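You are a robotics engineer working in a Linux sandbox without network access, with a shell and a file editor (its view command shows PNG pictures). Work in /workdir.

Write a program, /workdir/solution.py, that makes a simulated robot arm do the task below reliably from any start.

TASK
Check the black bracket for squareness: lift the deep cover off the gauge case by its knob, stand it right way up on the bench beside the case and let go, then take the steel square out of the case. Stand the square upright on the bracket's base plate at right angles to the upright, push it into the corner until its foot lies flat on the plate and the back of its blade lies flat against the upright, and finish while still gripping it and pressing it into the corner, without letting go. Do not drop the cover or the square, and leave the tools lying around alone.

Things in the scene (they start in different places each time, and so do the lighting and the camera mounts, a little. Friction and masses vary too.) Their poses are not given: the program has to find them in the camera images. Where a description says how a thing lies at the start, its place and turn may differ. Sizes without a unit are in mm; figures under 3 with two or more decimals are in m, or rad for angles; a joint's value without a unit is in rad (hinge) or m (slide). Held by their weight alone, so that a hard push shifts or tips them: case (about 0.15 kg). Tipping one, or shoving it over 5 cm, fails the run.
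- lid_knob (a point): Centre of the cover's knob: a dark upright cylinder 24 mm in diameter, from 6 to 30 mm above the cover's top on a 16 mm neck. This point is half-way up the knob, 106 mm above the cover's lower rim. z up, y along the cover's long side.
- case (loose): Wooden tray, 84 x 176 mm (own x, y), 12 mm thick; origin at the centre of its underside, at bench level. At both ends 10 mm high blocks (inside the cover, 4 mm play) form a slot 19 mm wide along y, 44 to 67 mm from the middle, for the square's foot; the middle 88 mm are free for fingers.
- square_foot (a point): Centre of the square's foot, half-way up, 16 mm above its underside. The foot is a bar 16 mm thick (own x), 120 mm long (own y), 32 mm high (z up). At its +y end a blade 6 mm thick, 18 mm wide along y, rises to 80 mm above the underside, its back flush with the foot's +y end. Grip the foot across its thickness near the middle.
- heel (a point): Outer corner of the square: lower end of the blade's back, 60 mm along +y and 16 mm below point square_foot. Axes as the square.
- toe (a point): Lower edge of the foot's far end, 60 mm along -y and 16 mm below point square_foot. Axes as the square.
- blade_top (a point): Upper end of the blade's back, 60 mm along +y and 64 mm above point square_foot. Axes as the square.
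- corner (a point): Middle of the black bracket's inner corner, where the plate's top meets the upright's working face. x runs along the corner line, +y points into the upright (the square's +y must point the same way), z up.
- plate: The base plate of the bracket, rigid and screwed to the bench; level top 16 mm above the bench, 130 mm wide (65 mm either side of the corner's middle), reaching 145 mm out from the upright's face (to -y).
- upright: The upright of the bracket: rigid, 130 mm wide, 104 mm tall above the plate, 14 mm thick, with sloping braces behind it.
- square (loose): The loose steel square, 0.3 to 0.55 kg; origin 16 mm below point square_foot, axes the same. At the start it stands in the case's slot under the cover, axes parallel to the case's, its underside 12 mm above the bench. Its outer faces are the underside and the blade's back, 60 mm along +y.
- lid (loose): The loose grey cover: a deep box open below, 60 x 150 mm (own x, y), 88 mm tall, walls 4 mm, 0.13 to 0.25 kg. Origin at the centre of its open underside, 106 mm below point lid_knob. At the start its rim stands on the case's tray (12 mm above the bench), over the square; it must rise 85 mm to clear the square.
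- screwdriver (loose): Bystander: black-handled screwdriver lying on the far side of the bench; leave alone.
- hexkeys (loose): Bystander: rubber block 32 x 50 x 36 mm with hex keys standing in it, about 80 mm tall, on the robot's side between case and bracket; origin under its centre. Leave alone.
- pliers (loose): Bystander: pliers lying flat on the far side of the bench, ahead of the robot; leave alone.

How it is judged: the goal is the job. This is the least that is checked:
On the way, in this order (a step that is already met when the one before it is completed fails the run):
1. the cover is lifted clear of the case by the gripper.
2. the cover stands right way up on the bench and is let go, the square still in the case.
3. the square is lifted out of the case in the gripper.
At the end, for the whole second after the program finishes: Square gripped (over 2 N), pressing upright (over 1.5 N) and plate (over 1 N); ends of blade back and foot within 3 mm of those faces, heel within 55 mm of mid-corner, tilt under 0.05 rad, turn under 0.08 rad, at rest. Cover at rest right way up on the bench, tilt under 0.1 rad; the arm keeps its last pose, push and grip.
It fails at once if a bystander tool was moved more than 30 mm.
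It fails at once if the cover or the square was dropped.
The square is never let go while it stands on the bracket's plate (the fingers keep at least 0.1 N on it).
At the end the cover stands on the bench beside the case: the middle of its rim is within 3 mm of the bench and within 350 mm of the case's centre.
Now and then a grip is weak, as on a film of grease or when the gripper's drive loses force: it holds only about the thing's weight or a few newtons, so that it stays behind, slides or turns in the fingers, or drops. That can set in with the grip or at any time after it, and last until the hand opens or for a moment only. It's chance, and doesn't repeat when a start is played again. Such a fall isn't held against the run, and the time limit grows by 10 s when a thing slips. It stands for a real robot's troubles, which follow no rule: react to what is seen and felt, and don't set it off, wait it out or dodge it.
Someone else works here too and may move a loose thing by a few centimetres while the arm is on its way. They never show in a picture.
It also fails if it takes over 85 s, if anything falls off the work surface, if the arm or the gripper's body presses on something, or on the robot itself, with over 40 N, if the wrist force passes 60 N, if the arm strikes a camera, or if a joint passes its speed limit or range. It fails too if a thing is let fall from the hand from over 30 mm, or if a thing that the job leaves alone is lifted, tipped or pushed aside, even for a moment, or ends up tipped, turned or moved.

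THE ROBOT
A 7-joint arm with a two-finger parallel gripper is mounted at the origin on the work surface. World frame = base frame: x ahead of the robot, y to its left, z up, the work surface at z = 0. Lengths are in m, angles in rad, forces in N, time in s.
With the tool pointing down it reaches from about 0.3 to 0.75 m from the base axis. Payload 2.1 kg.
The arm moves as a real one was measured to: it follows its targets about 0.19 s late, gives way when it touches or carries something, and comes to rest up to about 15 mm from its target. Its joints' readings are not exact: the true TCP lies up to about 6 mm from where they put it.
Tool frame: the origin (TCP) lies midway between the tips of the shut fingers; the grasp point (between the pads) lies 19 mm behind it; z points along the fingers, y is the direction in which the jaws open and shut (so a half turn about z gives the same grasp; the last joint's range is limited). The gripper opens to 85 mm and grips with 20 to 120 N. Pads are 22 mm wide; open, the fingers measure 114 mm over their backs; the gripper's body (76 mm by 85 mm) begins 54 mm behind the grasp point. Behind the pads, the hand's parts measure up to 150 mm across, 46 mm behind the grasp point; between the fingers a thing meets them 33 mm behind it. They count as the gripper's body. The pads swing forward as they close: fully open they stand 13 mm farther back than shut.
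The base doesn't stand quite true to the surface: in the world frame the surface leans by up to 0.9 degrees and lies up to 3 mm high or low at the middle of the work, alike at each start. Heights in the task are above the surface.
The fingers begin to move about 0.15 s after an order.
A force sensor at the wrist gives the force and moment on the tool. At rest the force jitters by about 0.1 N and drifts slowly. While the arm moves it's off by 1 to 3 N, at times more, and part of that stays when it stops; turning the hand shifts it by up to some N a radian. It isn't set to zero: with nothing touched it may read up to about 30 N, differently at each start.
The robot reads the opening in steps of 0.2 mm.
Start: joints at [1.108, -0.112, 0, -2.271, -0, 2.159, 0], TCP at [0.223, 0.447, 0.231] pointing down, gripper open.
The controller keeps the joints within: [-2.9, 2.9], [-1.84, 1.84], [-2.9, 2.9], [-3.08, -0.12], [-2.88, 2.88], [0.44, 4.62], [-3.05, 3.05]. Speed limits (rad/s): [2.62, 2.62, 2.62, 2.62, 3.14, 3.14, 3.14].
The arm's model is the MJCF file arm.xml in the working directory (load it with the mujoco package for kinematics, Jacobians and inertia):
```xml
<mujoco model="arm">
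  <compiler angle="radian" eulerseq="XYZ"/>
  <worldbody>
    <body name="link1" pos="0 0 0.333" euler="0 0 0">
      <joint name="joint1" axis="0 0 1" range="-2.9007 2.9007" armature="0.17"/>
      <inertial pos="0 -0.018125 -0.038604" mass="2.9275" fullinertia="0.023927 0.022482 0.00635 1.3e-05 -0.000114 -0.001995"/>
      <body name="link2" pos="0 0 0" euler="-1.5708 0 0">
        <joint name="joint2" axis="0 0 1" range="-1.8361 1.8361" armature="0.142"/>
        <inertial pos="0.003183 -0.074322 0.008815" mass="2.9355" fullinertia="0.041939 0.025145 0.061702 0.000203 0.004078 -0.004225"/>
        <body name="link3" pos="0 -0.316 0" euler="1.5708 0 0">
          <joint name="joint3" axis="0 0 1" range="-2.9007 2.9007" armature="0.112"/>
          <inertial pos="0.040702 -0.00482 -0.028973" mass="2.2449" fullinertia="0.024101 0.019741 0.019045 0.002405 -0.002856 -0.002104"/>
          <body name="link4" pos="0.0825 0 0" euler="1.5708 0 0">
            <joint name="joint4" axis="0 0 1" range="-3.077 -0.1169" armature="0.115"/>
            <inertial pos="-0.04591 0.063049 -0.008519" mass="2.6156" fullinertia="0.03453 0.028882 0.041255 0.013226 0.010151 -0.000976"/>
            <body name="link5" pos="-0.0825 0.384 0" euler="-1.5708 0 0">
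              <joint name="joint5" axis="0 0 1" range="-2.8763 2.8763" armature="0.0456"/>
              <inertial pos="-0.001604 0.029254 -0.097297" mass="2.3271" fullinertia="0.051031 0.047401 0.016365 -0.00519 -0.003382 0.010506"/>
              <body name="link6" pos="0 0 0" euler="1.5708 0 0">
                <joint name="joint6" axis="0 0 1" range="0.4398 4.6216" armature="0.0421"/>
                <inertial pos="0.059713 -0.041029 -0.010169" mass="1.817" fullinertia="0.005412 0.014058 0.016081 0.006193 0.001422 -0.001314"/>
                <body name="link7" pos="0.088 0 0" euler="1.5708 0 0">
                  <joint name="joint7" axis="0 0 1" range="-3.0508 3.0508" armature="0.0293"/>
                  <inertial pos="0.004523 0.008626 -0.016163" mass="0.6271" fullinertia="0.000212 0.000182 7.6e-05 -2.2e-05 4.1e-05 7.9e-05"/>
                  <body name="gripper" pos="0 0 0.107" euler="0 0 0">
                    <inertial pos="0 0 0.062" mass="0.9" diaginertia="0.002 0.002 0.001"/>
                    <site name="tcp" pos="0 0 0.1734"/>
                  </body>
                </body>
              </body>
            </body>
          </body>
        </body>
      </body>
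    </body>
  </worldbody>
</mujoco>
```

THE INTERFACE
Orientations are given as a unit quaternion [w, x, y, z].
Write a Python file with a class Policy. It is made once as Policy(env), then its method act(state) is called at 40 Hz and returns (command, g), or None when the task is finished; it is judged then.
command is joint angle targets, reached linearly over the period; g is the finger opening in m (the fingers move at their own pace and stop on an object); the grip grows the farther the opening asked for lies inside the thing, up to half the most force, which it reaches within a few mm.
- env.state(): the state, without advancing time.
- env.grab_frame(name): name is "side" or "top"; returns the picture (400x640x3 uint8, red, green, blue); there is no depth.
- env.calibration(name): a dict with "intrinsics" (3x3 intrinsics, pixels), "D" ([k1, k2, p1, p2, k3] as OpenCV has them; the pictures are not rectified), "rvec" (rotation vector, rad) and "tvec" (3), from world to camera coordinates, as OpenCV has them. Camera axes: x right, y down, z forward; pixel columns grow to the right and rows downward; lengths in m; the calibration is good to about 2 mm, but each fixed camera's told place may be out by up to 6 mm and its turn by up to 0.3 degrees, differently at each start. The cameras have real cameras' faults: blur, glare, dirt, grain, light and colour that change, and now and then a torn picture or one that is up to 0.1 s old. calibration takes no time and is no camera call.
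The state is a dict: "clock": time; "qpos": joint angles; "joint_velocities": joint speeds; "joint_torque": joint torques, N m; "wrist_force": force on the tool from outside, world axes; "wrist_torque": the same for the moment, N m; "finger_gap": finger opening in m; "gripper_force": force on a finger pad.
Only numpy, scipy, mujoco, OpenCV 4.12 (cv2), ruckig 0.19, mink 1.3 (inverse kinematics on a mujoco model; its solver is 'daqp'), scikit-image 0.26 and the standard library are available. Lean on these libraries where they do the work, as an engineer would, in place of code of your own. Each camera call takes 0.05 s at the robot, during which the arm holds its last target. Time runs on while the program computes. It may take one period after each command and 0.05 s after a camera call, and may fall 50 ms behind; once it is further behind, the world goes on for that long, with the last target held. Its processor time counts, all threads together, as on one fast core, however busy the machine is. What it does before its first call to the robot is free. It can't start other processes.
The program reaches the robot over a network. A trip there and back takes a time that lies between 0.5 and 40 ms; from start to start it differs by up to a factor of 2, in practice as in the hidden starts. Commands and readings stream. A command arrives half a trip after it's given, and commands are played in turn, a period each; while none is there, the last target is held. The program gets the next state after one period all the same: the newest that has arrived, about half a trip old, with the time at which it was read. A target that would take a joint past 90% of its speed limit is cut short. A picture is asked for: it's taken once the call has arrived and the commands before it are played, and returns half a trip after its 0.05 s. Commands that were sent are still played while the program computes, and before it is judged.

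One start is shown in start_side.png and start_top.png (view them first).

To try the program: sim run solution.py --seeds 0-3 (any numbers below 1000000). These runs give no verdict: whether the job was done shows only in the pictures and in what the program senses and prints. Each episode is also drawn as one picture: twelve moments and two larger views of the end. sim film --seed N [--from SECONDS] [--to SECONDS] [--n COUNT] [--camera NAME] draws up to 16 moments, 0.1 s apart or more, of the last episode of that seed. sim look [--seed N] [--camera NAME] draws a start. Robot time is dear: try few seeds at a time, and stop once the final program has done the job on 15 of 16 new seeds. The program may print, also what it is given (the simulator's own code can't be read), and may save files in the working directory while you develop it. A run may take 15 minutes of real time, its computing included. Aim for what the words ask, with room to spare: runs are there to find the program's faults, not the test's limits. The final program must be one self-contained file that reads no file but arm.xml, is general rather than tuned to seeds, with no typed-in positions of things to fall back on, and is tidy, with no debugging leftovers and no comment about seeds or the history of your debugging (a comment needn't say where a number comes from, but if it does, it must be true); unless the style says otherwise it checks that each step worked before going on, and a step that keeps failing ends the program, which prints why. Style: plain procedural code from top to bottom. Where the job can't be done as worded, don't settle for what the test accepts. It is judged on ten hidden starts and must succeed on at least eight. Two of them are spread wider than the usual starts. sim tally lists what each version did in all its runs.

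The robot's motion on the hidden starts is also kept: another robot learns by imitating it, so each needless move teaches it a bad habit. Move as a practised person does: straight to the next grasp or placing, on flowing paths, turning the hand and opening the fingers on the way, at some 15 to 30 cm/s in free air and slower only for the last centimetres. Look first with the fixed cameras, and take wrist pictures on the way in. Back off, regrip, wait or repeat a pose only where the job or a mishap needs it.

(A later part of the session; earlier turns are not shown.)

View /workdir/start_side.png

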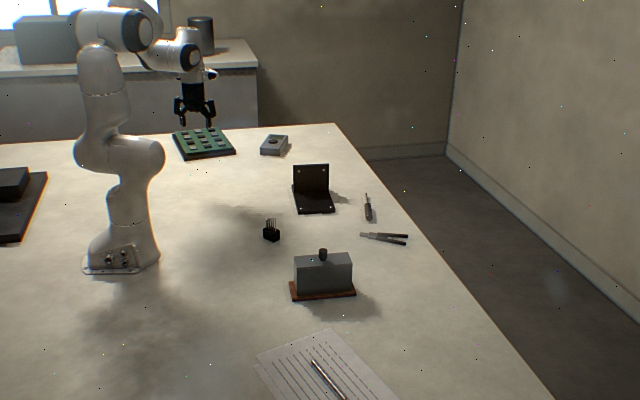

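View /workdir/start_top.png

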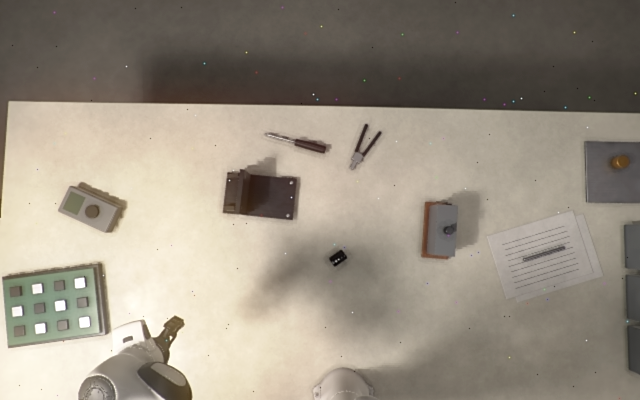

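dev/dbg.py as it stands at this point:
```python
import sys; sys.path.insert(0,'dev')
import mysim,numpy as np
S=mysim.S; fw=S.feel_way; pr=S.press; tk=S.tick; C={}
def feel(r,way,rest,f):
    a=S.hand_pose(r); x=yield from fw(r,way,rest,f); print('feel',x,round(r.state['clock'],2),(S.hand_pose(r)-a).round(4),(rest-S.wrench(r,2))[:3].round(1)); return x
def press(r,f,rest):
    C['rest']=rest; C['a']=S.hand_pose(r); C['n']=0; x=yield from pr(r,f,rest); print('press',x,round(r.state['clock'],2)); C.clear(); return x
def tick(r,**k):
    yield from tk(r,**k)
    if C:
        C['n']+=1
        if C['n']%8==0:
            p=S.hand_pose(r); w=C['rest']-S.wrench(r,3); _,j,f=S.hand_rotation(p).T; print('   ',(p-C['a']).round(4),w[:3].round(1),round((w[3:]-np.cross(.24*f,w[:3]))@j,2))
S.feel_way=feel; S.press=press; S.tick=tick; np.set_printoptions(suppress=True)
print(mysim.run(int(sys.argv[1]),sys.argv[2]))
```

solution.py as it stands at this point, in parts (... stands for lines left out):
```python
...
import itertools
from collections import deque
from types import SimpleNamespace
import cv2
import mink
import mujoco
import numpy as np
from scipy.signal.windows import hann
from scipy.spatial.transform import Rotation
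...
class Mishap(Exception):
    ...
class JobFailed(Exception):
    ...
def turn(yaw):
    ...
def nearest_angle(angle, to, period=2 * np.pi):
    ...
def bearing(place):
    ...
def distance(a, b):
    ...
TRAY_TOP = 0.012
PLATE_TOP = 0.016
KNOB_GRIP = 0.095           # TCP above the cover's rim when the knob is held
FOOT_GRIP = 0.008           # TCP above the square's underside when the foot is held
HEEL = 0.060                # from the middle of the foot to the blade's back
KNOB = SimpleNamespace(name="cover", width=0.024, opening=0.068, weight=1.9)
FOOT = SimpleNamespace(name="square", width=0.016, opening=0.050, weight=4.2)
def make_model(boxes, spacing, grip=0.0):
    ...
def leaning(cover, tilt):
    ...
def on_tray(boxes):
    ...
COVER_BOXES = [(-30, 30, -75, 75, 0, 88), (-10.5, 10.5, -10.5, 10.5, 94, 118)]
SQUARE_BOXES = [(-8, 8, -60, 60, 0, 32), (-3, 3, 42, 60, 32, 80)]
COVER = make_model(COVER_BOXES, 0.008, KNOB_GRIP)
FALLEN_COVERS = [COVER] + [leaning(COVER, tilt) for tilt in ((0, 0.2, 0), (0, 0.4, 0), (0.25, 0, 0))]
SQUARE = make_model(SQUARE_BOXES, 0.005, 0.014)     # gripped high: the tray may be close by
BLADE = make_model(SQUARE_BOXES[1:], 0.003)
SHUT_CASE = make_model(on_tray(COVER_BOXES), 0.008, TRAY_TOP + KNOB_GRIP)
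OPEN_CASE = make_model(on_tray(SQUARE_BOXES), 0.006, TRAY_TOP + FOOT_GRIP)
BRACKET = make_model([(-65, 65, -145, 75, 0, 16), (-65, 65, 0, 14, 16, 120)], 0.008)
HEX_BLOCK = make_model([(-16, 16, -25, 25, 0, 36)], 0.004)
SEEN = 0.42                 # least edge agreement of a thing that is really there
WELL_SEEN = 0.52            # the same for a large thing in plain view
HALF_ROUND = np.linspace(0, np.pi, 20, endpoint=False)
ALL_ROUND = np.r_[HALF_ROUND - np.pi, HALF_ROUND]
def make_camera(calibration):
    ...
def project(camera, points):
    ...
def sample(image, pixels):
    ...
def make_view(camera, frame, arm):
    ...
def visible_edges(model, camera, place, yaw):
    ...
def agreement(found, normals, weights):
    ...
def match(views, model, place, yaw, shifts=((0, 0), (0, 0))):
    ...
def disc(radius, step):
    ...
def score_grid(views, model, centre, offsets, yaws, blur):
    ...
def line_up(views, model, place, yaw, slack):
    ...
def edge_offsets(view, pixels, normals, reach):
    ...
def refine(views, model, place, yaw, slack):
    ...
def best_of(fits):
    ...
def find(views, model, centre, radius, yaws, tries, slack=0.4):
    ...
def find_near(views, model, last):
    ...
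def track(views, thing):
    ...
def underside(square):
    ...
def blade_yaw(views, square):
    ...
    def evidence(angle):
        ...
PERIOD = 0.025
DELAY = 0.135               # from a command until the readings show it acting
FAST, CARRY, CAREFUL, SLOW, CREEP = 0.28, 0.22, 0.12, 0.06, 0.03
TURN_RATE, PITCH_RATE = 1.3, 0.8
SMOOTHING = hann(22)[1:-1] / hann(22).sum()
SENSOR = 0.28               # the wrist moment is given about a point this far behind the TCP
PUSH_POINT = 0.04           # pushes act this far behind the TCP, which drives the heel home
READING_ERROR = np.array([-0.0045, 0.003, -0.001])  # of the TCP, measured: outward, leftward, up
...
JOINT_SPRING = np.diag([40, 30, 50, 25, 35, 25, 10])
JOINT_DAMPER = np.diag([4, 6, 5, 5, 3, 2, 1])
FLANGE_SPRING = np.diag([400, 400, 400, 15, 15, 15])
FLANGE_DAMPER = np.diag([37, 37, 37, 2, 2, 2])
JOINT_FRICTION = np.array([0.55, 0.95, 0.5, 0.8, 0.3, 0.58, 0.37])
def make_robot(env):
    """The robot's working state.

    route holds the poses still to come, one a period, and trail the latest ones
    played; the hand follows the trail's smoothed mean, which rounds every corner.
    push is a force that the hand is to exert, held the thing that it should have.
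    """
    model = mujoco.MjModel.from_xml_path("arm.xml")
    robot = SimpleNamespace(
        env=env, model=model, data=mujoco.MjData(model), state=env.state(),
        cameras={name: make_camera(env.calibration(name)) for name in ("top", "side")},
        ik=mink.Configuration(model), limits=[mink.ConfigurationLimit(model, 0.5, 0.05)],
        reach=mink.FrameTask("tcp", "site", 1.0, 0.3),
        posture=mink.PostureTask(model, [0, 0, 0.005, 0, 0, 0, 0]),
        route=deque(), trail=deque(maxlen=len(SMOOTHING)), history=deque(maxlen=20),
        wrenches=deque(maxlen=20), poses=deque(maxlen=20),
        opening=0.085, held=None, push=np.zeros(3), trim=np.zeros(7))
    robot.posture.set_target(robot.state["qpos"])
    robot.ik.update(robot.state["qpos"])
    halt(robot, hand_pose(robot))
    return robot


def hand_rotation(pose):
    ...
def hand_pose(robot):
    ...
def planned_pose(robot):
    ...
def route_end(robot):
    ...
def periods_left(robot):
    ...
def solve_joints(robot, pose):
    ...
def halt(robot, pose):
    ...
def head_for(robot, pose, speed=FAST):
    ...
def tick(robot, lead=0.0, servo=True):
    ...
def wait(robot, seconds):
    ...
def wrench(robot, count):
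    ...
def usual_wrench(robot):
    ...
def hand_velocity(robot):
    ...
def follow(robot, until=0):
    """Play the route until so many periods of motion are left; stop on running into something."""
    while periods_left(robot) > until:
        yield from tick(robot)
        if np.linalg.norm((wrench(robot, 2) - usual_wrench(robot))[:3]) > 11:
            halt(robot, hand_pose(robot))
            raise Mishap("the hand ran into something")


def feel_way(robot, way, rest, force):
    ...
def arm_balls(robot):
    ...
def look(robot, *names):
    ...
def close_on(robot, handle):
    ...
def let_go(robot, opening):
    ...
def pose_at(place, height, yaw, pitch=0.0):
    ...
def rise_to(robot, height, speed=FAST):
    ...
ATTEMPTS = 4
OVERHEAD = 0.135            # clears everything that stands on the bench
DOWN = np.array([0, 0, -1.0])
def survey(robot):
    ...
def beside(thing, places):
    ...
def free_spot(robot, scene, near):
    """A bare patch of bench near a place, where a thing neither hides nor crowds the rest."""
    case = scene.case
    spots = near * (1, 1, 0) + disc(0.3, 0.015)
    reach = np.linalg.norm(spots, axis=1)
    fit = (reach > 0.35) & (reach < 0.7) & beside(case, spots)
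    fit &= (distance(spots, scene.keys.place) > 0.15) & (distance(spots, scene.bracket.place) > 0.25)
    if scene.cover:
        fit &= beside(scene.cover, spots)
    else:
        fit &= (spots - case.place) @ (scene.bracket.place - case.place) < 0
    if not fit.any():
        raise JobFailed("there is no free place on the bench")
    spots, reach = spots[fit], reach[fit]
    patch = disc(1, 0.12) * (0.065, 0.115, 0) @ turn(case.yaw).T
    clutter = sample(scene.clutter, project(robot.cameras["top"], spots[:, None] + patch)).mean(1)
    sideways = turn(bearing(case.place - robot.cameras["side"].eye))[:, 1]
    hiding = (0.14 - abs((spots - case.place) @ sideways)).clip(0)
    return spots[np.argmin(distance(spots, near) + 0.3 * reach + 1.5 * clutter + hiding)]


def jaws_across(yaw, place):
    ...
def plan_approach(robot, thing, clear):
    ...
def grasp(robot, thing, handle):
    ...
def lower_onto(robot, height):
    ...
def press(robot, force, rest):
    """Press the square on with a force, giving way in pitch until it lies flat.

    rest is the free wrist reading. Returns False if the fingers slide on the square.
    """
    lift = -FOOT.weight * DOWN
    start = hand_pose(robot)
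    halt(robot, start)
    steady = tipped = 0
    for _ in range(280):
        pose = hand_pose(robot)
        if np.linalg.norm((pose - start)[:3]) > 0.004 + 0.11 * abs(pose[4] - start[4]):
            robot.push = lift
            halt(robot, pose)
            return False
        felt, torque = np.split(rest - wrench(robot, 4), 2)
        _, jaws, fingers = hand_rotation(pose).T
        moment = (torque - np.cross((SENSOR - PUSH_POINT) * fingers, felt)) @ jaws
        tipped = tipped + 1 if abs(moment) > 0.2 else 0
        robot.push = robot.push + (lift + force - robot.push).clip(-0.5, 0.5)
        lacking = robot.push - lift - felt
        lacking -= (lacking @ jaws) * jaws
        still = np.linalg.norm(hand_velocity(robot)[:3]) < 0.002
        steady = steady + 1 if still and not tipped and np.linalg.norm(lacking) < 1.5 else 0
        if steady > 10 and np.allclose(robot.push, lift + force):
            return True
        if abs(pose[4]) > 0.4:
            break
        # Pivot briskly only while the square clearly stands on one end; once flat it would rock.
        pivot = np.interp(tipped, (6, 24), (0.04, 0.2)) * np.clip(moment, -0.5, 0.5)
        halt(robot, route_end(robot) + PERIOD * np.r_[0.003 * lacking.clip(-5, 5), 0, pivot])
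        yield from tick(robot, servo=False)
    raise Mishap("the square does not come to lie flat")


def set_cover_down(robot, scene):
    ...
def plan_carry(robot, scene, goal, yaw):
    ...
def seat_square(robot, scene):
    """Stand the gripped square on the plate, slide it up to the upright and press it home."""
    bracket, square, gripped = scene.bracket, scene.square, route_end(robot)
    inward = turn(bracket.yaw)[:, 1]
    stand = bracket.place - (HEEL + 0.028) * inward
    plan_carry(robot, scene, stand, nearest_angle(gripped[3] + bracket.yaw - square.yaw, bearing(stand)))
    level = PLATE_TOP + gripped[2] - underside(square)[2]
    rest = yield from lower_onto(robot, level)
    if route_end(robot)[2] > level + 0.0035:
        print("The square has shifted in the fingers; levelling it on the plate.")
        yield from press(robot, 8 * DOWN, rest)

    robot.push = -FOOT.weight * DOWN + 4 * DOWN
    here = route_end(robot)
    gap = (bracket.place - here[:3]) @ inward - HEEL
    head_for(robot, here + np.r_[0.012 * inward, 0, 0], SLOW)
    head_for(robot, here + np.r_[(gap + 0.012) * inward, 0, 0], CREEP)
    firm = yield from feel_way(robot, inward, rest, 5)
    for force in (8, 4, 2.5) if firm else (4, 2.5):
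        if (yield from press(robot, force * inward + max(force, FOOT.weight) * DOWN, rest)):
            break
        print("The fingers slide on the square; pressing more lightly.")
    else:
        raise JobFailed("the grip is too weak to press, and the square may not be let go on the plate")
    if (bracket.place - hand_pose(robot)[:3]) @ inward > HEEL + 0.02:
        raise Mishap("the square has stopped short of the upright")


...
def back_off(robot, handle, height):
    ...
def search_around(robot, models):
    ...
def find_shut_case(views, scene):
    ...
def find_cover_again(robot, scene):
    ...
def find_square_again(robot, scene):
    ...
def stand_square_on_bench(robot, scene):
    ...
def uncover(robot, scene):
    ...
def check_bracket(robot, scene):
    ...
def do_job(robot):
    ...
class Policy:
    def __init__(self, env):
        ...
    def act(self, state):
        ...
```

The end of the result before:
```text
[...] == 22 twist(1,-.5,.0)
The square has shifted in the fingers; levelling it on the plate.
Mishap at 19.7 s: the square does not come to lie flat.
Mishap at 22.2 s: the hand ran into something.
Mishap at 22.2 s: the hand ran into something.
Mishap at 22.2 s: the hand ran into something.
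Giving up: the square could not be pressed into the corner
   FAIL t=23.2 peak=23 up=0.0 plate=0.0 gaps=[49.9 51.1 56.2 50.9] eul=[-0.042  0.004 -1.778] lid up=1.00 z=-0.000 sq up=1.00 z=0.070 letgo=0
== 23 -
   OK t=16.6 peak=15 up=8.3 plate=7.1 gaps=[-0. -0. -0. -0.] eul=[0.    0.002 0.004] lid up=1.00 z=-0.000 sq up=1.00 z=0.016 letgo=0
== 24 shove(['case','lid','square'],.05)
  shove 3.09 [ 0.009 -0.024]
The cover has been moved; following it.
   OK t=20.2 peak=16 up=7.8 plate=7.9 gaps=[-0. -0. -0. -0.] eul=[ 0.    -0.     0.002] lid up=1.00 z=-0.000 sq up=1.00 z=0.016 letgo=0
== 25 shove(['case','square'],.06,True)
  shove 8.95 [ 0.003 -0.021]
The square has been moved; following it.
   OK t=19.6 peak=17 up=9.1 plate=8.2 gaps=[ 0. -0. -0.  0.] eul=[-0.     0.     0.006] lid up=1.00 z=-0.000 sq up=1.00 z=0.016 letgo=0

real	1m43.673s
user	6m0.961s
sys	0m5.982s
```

```bash
cd /workdir; export OPENBLAS_NUM_THREADS=1; (python dev/dbg.py 18 "twist(1,-.2,.005)" | head -42)> /tmp/a & (python dev/dbg.py 16 "slip('square',3.3,.6,99)" | head -50) > /tmp/b & (python dev/dbg.py 22 "twist(1,-.5,.0)" | head -50) > /tmp/c ; wait; cat /tmp/a /tmp/b /tmp/c
```

```text
== 18 twist(1,-.2,.005)
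feel True 6.53 [ 0.0029 -0.0018 -0.033   0.0009 -0.0013] [ 0.3 -1.  -5.6]
feel True 12.75 [ 0.0002  0.0052 -0.0201  0.017  -0.0018] [ 1.2  0.5 -3.9]
The square has shifted in the fingers; levelling it on the plate.
    [ 0.0012  0.0005 -0.0002 -0.0015 -0.0029] [-0.6  1.2 -3.1] -0.24
    [ 0.0009  0.0007 -0.0003 -0.0034 -0.0039] [-0.7  1.3 -3.2] -0.28
    [ 0.0004  0.0007 -0.0005 -0.0075 -0.0069] [-2.2  1.2 -6.6] -0.46
    [ 0.0002  0.0005 -0.0011 -0.0101 -0.0164] [ 0.9  1.2 -8.7] -0.64
    [ 0.0003  0.     -0.0022 -0.0092 -0.0329] [-0.2  2.5 -8.7] -0.54
    [ 0.0006 -0.0005 -0.0034 -0.0077 -0.0521] [ 1.   2.6 -9.3] -0.73
    [ 0.0007 -0.001  -0.0047 -0.0074 -0.0721] [-0.3  2.3 -8.2] -0.59
    [ 0.0008 -0.0015 -0.006  -0.0081 -0.0923] [-0.   0.3 -6.8] -0.3
    [ 0.0009 -0.0019 -0.0072 -0.009  -0.1105] [ 0.4  0.8 -6.3] -0.6
    [ 0.0008 -0.0024 -0.0083 -0.01   -0.1278] [-1.4  0.7 -4.9] -0.34
    [ 0.0007 -0.0028 -0.0095 -0.0103 -0.1458] [-0.7 -0.2 -5.1] -0.28
    [ 0.0005 -0.0032 -0.0104 -0.0104 -0.1599] [-1.2  0.5 -4.6] -0.34
    [ 0.0003 -0.0035 -0.0111 -0.0103 -0.1731] [ 0.4  0.7 -8.4] 0.19
    [ 0.0001 -0.0036 -0.0105 -0.0086 -0.1842] [ 0.8  0.6 -9.6] 0.51
    [ 0.0001 -0.0036 -0.0105 -0.0082 -0.1851] [ 0.  -1.1 -7.2] 0.34
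    [-0.0001 -0.0036 -0.0106 -0.0052 -0.1839] [ 0.1 -1.  -6.6] 0.29
    [-0.0009 -0.0037 -0.011   0.008  -0.1778] [ 0.2 -0.6 -6.3] 0.21
    [-0.0008 -0.0039 -0.011   0.0141 -0.17  ] [  2.6   1.6 -10.3] -0.65
    [-0.0007 -0.0039 -0.011   0.0151 -0.168 ] [ 1.1  1.3 -8.4] -0.57
    [-0.0005 -0.0041 -0.011   0.0135 -0.1681] [-0.4  0.1 -5.7] -0.39
    [-0.0003 -0.0042 -0.0111  0.0026 -0.1728] [-1.2  0.  -7.3] 0.47
    [ 0.0001 -0.0041 -0.0108 -0.0047 -0.1796] [-0.1 -0.  -9.7] 0.52
    [ 0.     -0.0041 -0.0108 -0.0049 -0.1796] [-0.4 -1.1 -6.9] 0.3
    [-0.0002 -0.0041 -0.0109 -0.0004 -0.1779] [ 0.9 -0.8 -7.6] 0.36
    [-0.0005 -0.0042 -0.0111  0.009  -0.1716] [ 0.3 -0.1 -8.9] -0.66
    [-0.0002 -0.0042 -0.0109  0.0149 -0.1651] [  2.8   1.8 -10.2] -0.66
    [-0.0002 -0.0043 -0.011   0.0128 -0.165 ] [-0.7  0.3 -6.6] -0.45
    [-0.0004 -0.0044 -0.0112  0.0057 -0.1676] [-0.7  0.8 -5.6] -0.4
    [ 0.     -0.0044 -0.0108 -0.0045 -0.1775] [  0.9   1.8 -11.3] 0.68
    [ 0.0002 -0.0044 -0.0106 -0.0074 -0.1821] [ 0.7 -1.3 -9.2] 0.39
    [ 0.0002 -0.0044 -0.0106 -0.0071 -0.182 ] [ 0.2 -1.  -7.1] 0.3
    [-0.0002 -0.0048 -0.0109  0.0037 -0.1771] [ 1.  -0.7 -7. ] 0.31
    [-0.0002 -0.0053 -0.0111  0.0113 -0.1683] [-1.4 -0.6 -8. ] -0.6
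    [-0.     -0.0053 -0.0109  0.015  -0.1631] [-0.6  1.2 -8.1] -0.5
    [-0.0001 -0.0054 -0.011   0.0128 -0.1631] [-0.7  0.4 -6.7] -0.47
Mishap at 19.8 s: the square does not come to lie flat.
    [-0.0001 -0.0057 -0.0111  0.0035 -0.1664] [ 0.8  0.9 -0.7] -0.03
    [ 0.0008 -0.012  -0.0082 -0.0038 -0.1677] [-0.4  0.8  0.7] 0.03
== 16 slip('square',3.3,.6,99)
feel True 6.75 [ 0.0027 -0.0021 -0.0333 -0.     -0.0012] [-0.4 -0.3 -3.8]
feel True 12.82 [ 0.0013  0.0041 -0.0247  0.0134 -0.0032] [ 0.6  0.7 -4.7]
The square has shifted in the fingers; levelling it on the plate.
    [ 0.0007  0.0004  0.0001 -0.0004 -0.0023] [ 0.9  0.1 -3.7] 0.03
    [ 0.0007  0.0006  0.0002 -0.0001 -0.0026] [-0.   0.6 -6.4] 0.04
    [ 0.0006  0.0006  0.0001 -0.     -0.0024] [-0.4  0.  -4.5] 0.03
    [ 0.0003  0.0005 -0.0003  0.     -0.0019] [-0.6  0.1 -6.6] 0.04
    [-0.0001  0.0004 -0.0008  0.0001 -0.0011] [ 0.4  0.  -7.4] 0.01
    [-0.0004  0.0003 -0.0014  0.0002 -0.0002] [ 0.3 -0.1 -6.4] 0.01
    [-0.0007  0.0002 -0.002   0.0003  0.0006] [-0.4  0.2 -7.4] 0.01
    [-0.001   0.     -0.0025  0.0002  0.0013] [-0.7  0.7 -7.3] 0.06
    [-0.0012 -0.0001 -0.003   0.0002  0.0019] [-0.2  0.  -7.3] 0.02
    [-0.0015 -0.0002 -0.0035  0.0002  0.0026] [-0.3 -0.2 -6.3] -0.0
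press False 15.0
feel False 16.6 [ 0.0138  0.0352 -0.0002 -0.001   0.0014] [-0.5  2.8 -3.7]
    [ 0.      0.0007  0.0002  0.0011 -0.0005] [-0.1  1.1 -3.7] 0.02
    [ 0.0001  0.0022  0.0007  0.0034 -0.0019] [ 0.7  2.6 -3.6] 0.1
    [ 0.      0.0044  0.0014  0.0066 -0.0034] [ 0.7  2.6 -4.3] 0.12
press False 17.2
The fingers slide on the square; pressing more lightly.
    [ 0.0002  0.0012  0.0005  0.0017 -0.0011] [ 0.5  2.3 -3.6] 0.11
    [ 0.0003  0.0022  0.0009  0.0031 -0.002 ] [ 1.   2.1 -5.3] 0.05
    [ 0.0001  0.0029  0.001   0.0044 -0.0023] [ 1.4  1.9 -4.8] 0.12
    [ 0.      0.0036  0.0012  0.0054 -0.0026] [ 1.   1.6 -5. ] 0.08
    [ 0.      0.0037  0.0013  0.0056 -0.0027] [ 1.6  3.4 -5.7] -0.09
    [ 0.      0.0037  0.0013  0.0056 -0.0027] [ 1.7  3.  -5.2] -0.06
press True 18.52
   FAIL t=19.5 peak=11 up=0.0 plate=1.4 gaps=[0.4 0.  0.  0.4] eul=[ 0.    -0.002  0.015] lid up=1.00 z=-0.000 sq up=1.00 z=0.016 letgo=0

== 22 twist(1,-.5,.0)
feel True 6.98 [ 0.0021 -0.0025 -0.0355  0.0008 -0.001 ] [ 0.5 -1.6 -3.7]
feel True 12.95 [ 0.0014  0.0064 -0.0094  0.0301  0.0001] [  0.9   6.  -18.3]
The square has shifted in the fingers; levelling it on the plate.
    [ 0.0009 -0.0006 -0.0004 -0.0034 -0.0029] [ 0.3  1.2 -1. ] -0.17
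    [ 0.0007 -0.0001 -0.0005 -0.0019 -0.0029] [-0.4  0.9 -3.1] -0.24
    [ 0.0005 -0.0002 -0.0005 -0.0005 -0.003 ] [-0.9  0.8 -6.4] -0.34
    [ 0.0005 -0.0002 -0.0006  0.0004 -0.0035] [-2.4  0.4 -6.3] -0.35
    [ 0.0005 -0.0004 -0.0008 -0.0009 -0.008 ] [-2.4  0.6 -6.7] -0.38
    [ 0.0005 -0.0008 -0.0013 -0.0014 -0.0187] [-2.5  0.4 -6.8] -0.34
    [ 0.0006 -0.0014 -0.0021 -0.0018 -0.0342] [ 0.1  1.3 -7.8] -0.52
    [ 0.0007 -0.002  -0.0029 -0.0019 -0.0506] [-1.2  0.6 -7. ] -0.39
    [ 0.0009 -0.0025 -0.0037 -0.0022 -0.0673] [-1.9  0.1 -5.9] -0.32
    [ 0.001  -0.003  -0.0044 -0.0021 -0.0814] [-2.3  0.  -6.4] -0.35
    [ 0.0012 -0.0035 -0.0051 -0.0019 -0.0951] [-2.1  0.3 -6.9] -0.36
    [ 0.0013 -0.0039 -0.006  -0.002  -0.1107] [-0.1  1.1 -8.1] -0.51
    [ 0.0014 -0.0044 -0.0067 -0.0021 -0.1253] [-2.3  0.1 -6.1] -0.4
    [ 0.0016 -0.0049 -0.0075 -0.0021 -0.1409] [-1.2  0.4 -6.7] -0.41
    [ 0.0017 -0.0054 -0.0084 -0.0021 -0.1573] [-0.2  0.7 -7.8] -0.41
    [ 0.0019 -0.0058 -0.0093 -0.0021 -0.1736] [ 0.4  1.3 -8.2] -0.45
    [ 0.002  -0.0063 -0.0101 -0.002  -0.1887] [ 0.6  1.3 -8.1] -0.38
    [ 0.0022 -0.0067 -0.011  -0.0021 -0.205 ] [-0.7  0.1 -6.8] -0.35
    [ 0.0023 -0.0071 -0.0118 -0.0023 -0.2196] [-0.7  0.2 -6.7] -0.36
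    [ 0.0025 -0.0074 -0.0126 -0.0023 -0.2336] [-0.   1.3 -7.7] -0.39
    [ 0.0026 -0.0078 -0.0134 -0.0024 -0.2483] [-0.4  0.3 -6.5] -0.34
    [ 0.0027 -0.0081 -0.0142 -0.0025 -0.2624] [-1.  -0.5 -5.6] -0.32
    [ 0.0029 -0.0084 -0.015  -0.0026 -0.2767] [-0.7 -0.1 -6.2] -0.3
    [ 0.003  -0.0087 -0.0158 -0.0027 -0.2897] [-0.3  0.5 -6.8] -0.31
    [ 0.0031 -0.009  -0.0165 -0.0026 -0.3024] [-0.9 -0.1 -6.7] -0.28
    [ 0.0032 -0.0092 -0.0172 -0.0027 -0.3141] [-0.4  0.6 -7.1] -0.32
    [ 0.0033 -0.0095 -0.0179 -0.0026 -0.3258] [-0.1  0.5 -7.2] -0.24
    [ 0.0034 -0.0097 -0.0186 -0.0029 -0.3371] [-0.2  0.8 -7.3] -0.31
    [ 0.0035 -0.0099 -0.0192 -0.0028 -0.3477] [-0.2  0.7 -7.2] -0.28
    [ 0.0036 -0.0101 -0.0199 -0.0029 -0.3593] [ 0.4  1.2 -7.7] -0.28
    [ 0.0037 -0.0103 -0.0206 -0.003  -0.3704] [ 0.3  1.1 -7.5] -0.29
    [ 0.0037 -0.0105 -0.0212 -0.003  -0.381 ] [ 0.2  1.1 -7.4] -0.29
    [ 0.0038 -0.0107 -0.0219 -0.003  -0.3923] [-0.3  0.7 -6.9] -0.32
Mishap at 19.7 s: the square does not come to lie flat.
    [ 0.0039 -0.0109 -0.0225 -0.003  -0.4036] [-0.9 -0.8 -5.9] -0.21
    [ 0.0042 -0.013  -0.0231  0.0007 -0.4146] [0.5 0.3 0.9] 0.42
    [ 0.0071 -0.0218 -0.0188  0.0021 -0.4291] [0.5 1.3 1. ] 0.27
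    [ 0.0143 -0.0296 -0.0122  0.0045 -0.4278] [0.3 1.2 0.5] 0.35
    [ 0.0162 -0.0314 -0.0051  0.0094 -0.4241] [0.  1.2 1.3] 0.28
    [ 0.0071 -0.0327  0.0088 -0.0748 -0.4234] [-0.6  1.  -1. ] 0.43
    [-0.0172 -0.0344  0.0148 -0.3049 -0.4253] [-0.5  1.8  0.9] 0.1
    [-0.0464 -0.033   0.0163 -0.5494 -0.4275] [1.  0.4 0.5] 0.4
    [-0.0793 -0.0327  0.0133 -0.7883 -0.423 ] [-1.1  0.5  0.7] 0.47
    [-0.1099 -0.0349  0.0107 -1.0266 -0.4176] [0.8 0.4 1.4] 0.29
    [-0.1365 -0.0349  0.0122 -1.2635 -0.42  ] [1.4 0.7 1. ] 0.1
    [-0.1651 -0.0334  0.0132 -1.4994 -0.421 ] [0.3 1.  0.6] 0.26
```

```bash
cd /workdir; export OPENBLAS_NUM_THREADS=1; python - <<'E'
s=open('solution.py').read()
def rep(a,b,n=1):
    global s
    assert s.count(a)==n,(a,s.count(a)); s=s.replace(a,b)
rep("    steady = tipped = 0\n","    steady = tipped = 0\n    pivot = 0.0\n")
rep('''        # Pivot briskly only while the square clearly stands on one end; once flat it would rock.
        pivot = np.interp(tipped, (6, 24), (0.04, 0.2)) * np.clip(moment, -0.5, 0.5)
''','''        # Pivot faster the longer the square stands on one end; once flat, drop the target's lead.
        if abs(pivot) > 0.03 and moment * np.sign(pivot) < 0.1:
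            halt(robot, pose)
            pivot = 0.0
        elif tipped or abs(pivot) <= 0.03:
            pivot = np.interp(tipped, (8, 28), (0.04, 0.2)) * np.clip(moment, -0.5, 0.5)
''')
rep('''            halt(robot, hand_pose(robot))
            raise Mishap("the hand ran into something")''','''            halt(robot, hand_pose(robot))
            yield from wait(robot, 0.4)
            raise Mishap("the hand ran into something")''')
rep('''    fit &= (distance(spots, scene.keys.place) > 0.15) & (distance(spots, scene.bracket.place) > 0.25)
''','''    fit &= distance(spots, scene.keys.place) > 0.15
    fit &= (scene.bracket.place - spots) @ turn(scene.bracket.yaw)[:, 1] > 0.23
''')
rep('''    if (bracket.place - hand_pose(robot)[:3]) @ inward > HEEL + 0.02:
        raise Mishap("the square has stopped short of the upright")
''','''    gap = (bracket.place - hand_pose(robot)[:3]) @ inward - HEEL
    if gap > 0.02:
        raise Mishap("the square has stopped short of the upright")
    if gap < -0.02:
        raise JobFailed("the hand has slid so far along the square that it may touch the upright")
''')
rep("(gap + 0.012) * inward","(gap + 0.011) * inward")
rep("spots = near * (1, 1, 0) + disc(0.3, 0.015)","spots = near * (1, 1, 0) + disc(0.4 if scene.cover else 0.3, 0.015)")
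open('solution.py','w').write(s)
E
time python dev/mysim.py 15 "slip('square',0,1.5,99)" "slip('square',3.3,.6,99)" "slip('square',3.8,1.,99)" "twist(1,-.2,.005)" "twist(1,-.35,.005)" "twist(1,.15,.01)" "twist(1,-.05,.0)" "twist(1,-.5,.0)" - - - "twist(1,-.1,.0)" "twist(1,.05,.0)" "twist(1,-.03,.01)" "twist(1,-.15,.01)" "slip('square',4.2,.6,.15)"
```

```text
== 15 slip('square',0,1.5,99)
The square has shifted in the fingers; levelling it on the plate.
The fingers slide on the square; pressing more lightly.
   OK t=17.7 peak=15 up=3.4 plate=5.3 gaps=[ 0.1 -0.  -0.   0.1] eul=[0.    0.001 0.009] lid up=1.00 z=-0.000 sq up=1.00 z=0.016 letgo=0
== 16 slip('square',3.3,.6,99)
The square has shifted in the fingers; levelling it on the plate.
The fingers slide on the square; pressing more lightly.
The fingers slide on the square; pressing more lightly.
Giving up: the grip is too weak to press, and the square may not be let go on the plate
   FAIL t=19.2 peak=11 up=0.0 plate=0.6 gaps=[0.2 0.  0.  0.2] eul=[-0.    -0.003  0.016] lid up=1.00 z=-0.000 sq up=1.00 z=0.016 letgo=0
== 17 slip('square',3.8,1.,99)
The fingers slide on the square; pressing more lightly.
The fingers slide on the square; pressing more lightly.
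Giving up: the grip is too weak to press, and the square may not be let go on the plate
   FAIL t=17.4 peak=12 up=0.0 plate=0.0 gaps=[ 0.1 -0.  -0.   0.2] eul=[0.    0.    0.018] lid up=1.00 z=-0.000 sq up=1.00 z=0.016 letgo=0
== 18 twist(1,-.2,.005)
The square has shifted in the fingers; levelling it on the plate.
   OK t=24.0 peak=16 up=6.8 plate=6.7 gaps=[0.1 0.  0.  0.1] eul=[-0.    -0.011  0.017] lid up=1.00 z=-0.000 sq up=1.00 z=0.016 letgo=0
== 19 twist(1,-.35,.005)
The square has shifted in the fingers; levelling it on the plate.
Mishap at 18.8 s: the square does not come to lie flat.
Mishap at 28.9 s: the square does not come to lie flat.
Mishap at 38.0 s: the square does not come to lie flat.
The fingers slide on the square; pressing more lightly.
The fingers slide on the square; pressing more lightly.
The fingers slide on the square; pressing more lightly.
Giving up: the grip is too weak to press, and the square may not be let go on the plate
   FAIL t=57.4 peak=17 up=0.0 plate=2.7 gaps=[0.5 0.  0.  0.5] eul=[-0.    -0.003  0.031] lid up=1.00 z=-0.000 sq up=1.00 z=0.016 letgo=0
== 20 twist(1,.15,.01)
The square has shifted in the fingers; levelling it on the plate.
   OK t=22.4 peak=15 up=7.4 plate=8.4 gaps=[ 0.2 -0.  -0.   0.2] eul=[0.    0.004 0.033] lid up=1.00 z=-0.000 sq up=1.00 z=0.016 letgo=0
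== 21 twist(1,-.05,.0)
   OK t=17.5 peak=13 up=8.7 plate=8.4 gaps=[ 0. -0.  0.  0.] eul=[-0.     0.006 -0.009] lid up=1.00 z=-0.000 sq up=1.00 z=0.016 letgo=0
== 22 twist(1,-.5,.0)
The square has shifted in the fingers; levelling it on the plate.
Mishap at 19.8 s: the square does not come to lie flat.
Mishap at 23.7 s: the square does not come to lie flat.
Mishap at 26.1 s: the square does not come to lie flat.
Mishap at 28.4 s: the square does not come to lie flat.
Giving up: the square could not be pressed into the corner
   FAIL t=29.4 peak=14 up=0.0 plate=0.0 gaps=[296.5 -16.  -13.6 298. ] eul=[-0.02   0.008 -2.33 ] lid up=1.00 z=-0.000 sq up=1.00 z=0.001 letgo=0
== 23 -
   OK t=20.8 peak=15 up=7.4 plate=8.2 gaps=[-0. -0. -0. -0.] eul=[0.    0.001 0.004] lid up=1.00 z=-0.000 sq up=1.00 z=0.016 letgo=0
== 24 -
   OK t=17.7 peak=18 up=9.1 plate=7.1 gaps=[-0. -0. -0. -0.] eul=[0.    0.001 0.002] lid up=1.00 z=-0.000 sq up=1.00 z=0.016 letgo=0
== 25 -
   OK t=23.7 peak=17 up=9.3 plate=7.8 gaps=[-0. -0. -0. -0.] eul=[0.    0.001 0.001] lid up=1.00 z=-0.000 sq up=1.00 z=0.016 letgo=0
== 26 twist(1,-.1,.0)
The square has shifted in the fingers; levelling it on the plate.
   OK t=22.7 peak=13 up=8.6 plate=7.1 gaps=[-0. -0. -0. -0.] eul=[ 0.    -0.001  0.001] lid up=1.00 z=-0.000 sq up=1.00 z=0.016 letgo=0
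== 27 twist(1,.05,.0)
   OK t=19.2 peak=12 up=8.8 plate=6.2 gaps=[ 0. -0. -0.  0.] eul=[-0.     0.     0.007] lid up=1.00 z=-0.000 sq up=1.00 z=0.016 letgo=0
== 28 twist(1,-.03,.01)
The square has shifted in the fingers; levelling it on the plate.
   FAIL t=21.4 peak=12 up=8.1 plate=7.3 gaps=[ 0.1 -0.  -0.   0.1] eul=[-0.    -0.001 -0.017] lid up=1.00 z=-0.000 sq up=1.00 z=0.016 letgo=0
== 29 twist(1,-.15,.01)
The square has shifted in the fingers; levelling it on the plate.
   OK t=23.2 peak=19 up=11.4 plate=10.9 gaps=[ 0. -0. -0.  0.] eul=[-0.    -0.003  0.007] lid up=1.00 z=-0.000 sq up=1.00 z=0.016 letgo=0
== 30 slip('square',4.2,.6,.15)
Mishap at 21.3 s: the square does not come to lie flat.
Mishap at 21.9 s: the hand ran into something.
   OK t=40.5 peak=11 up=8.5 plate=6.4 gaps=[ 0. -0. -0.  0.] eul=[0.    0.002 0.006] lid up=1.00 z=-0.000 sq up=1.00 z=0.016 letgo=0

real	1m17.163s
user	4m10.821s
sys	0m3.062s
```

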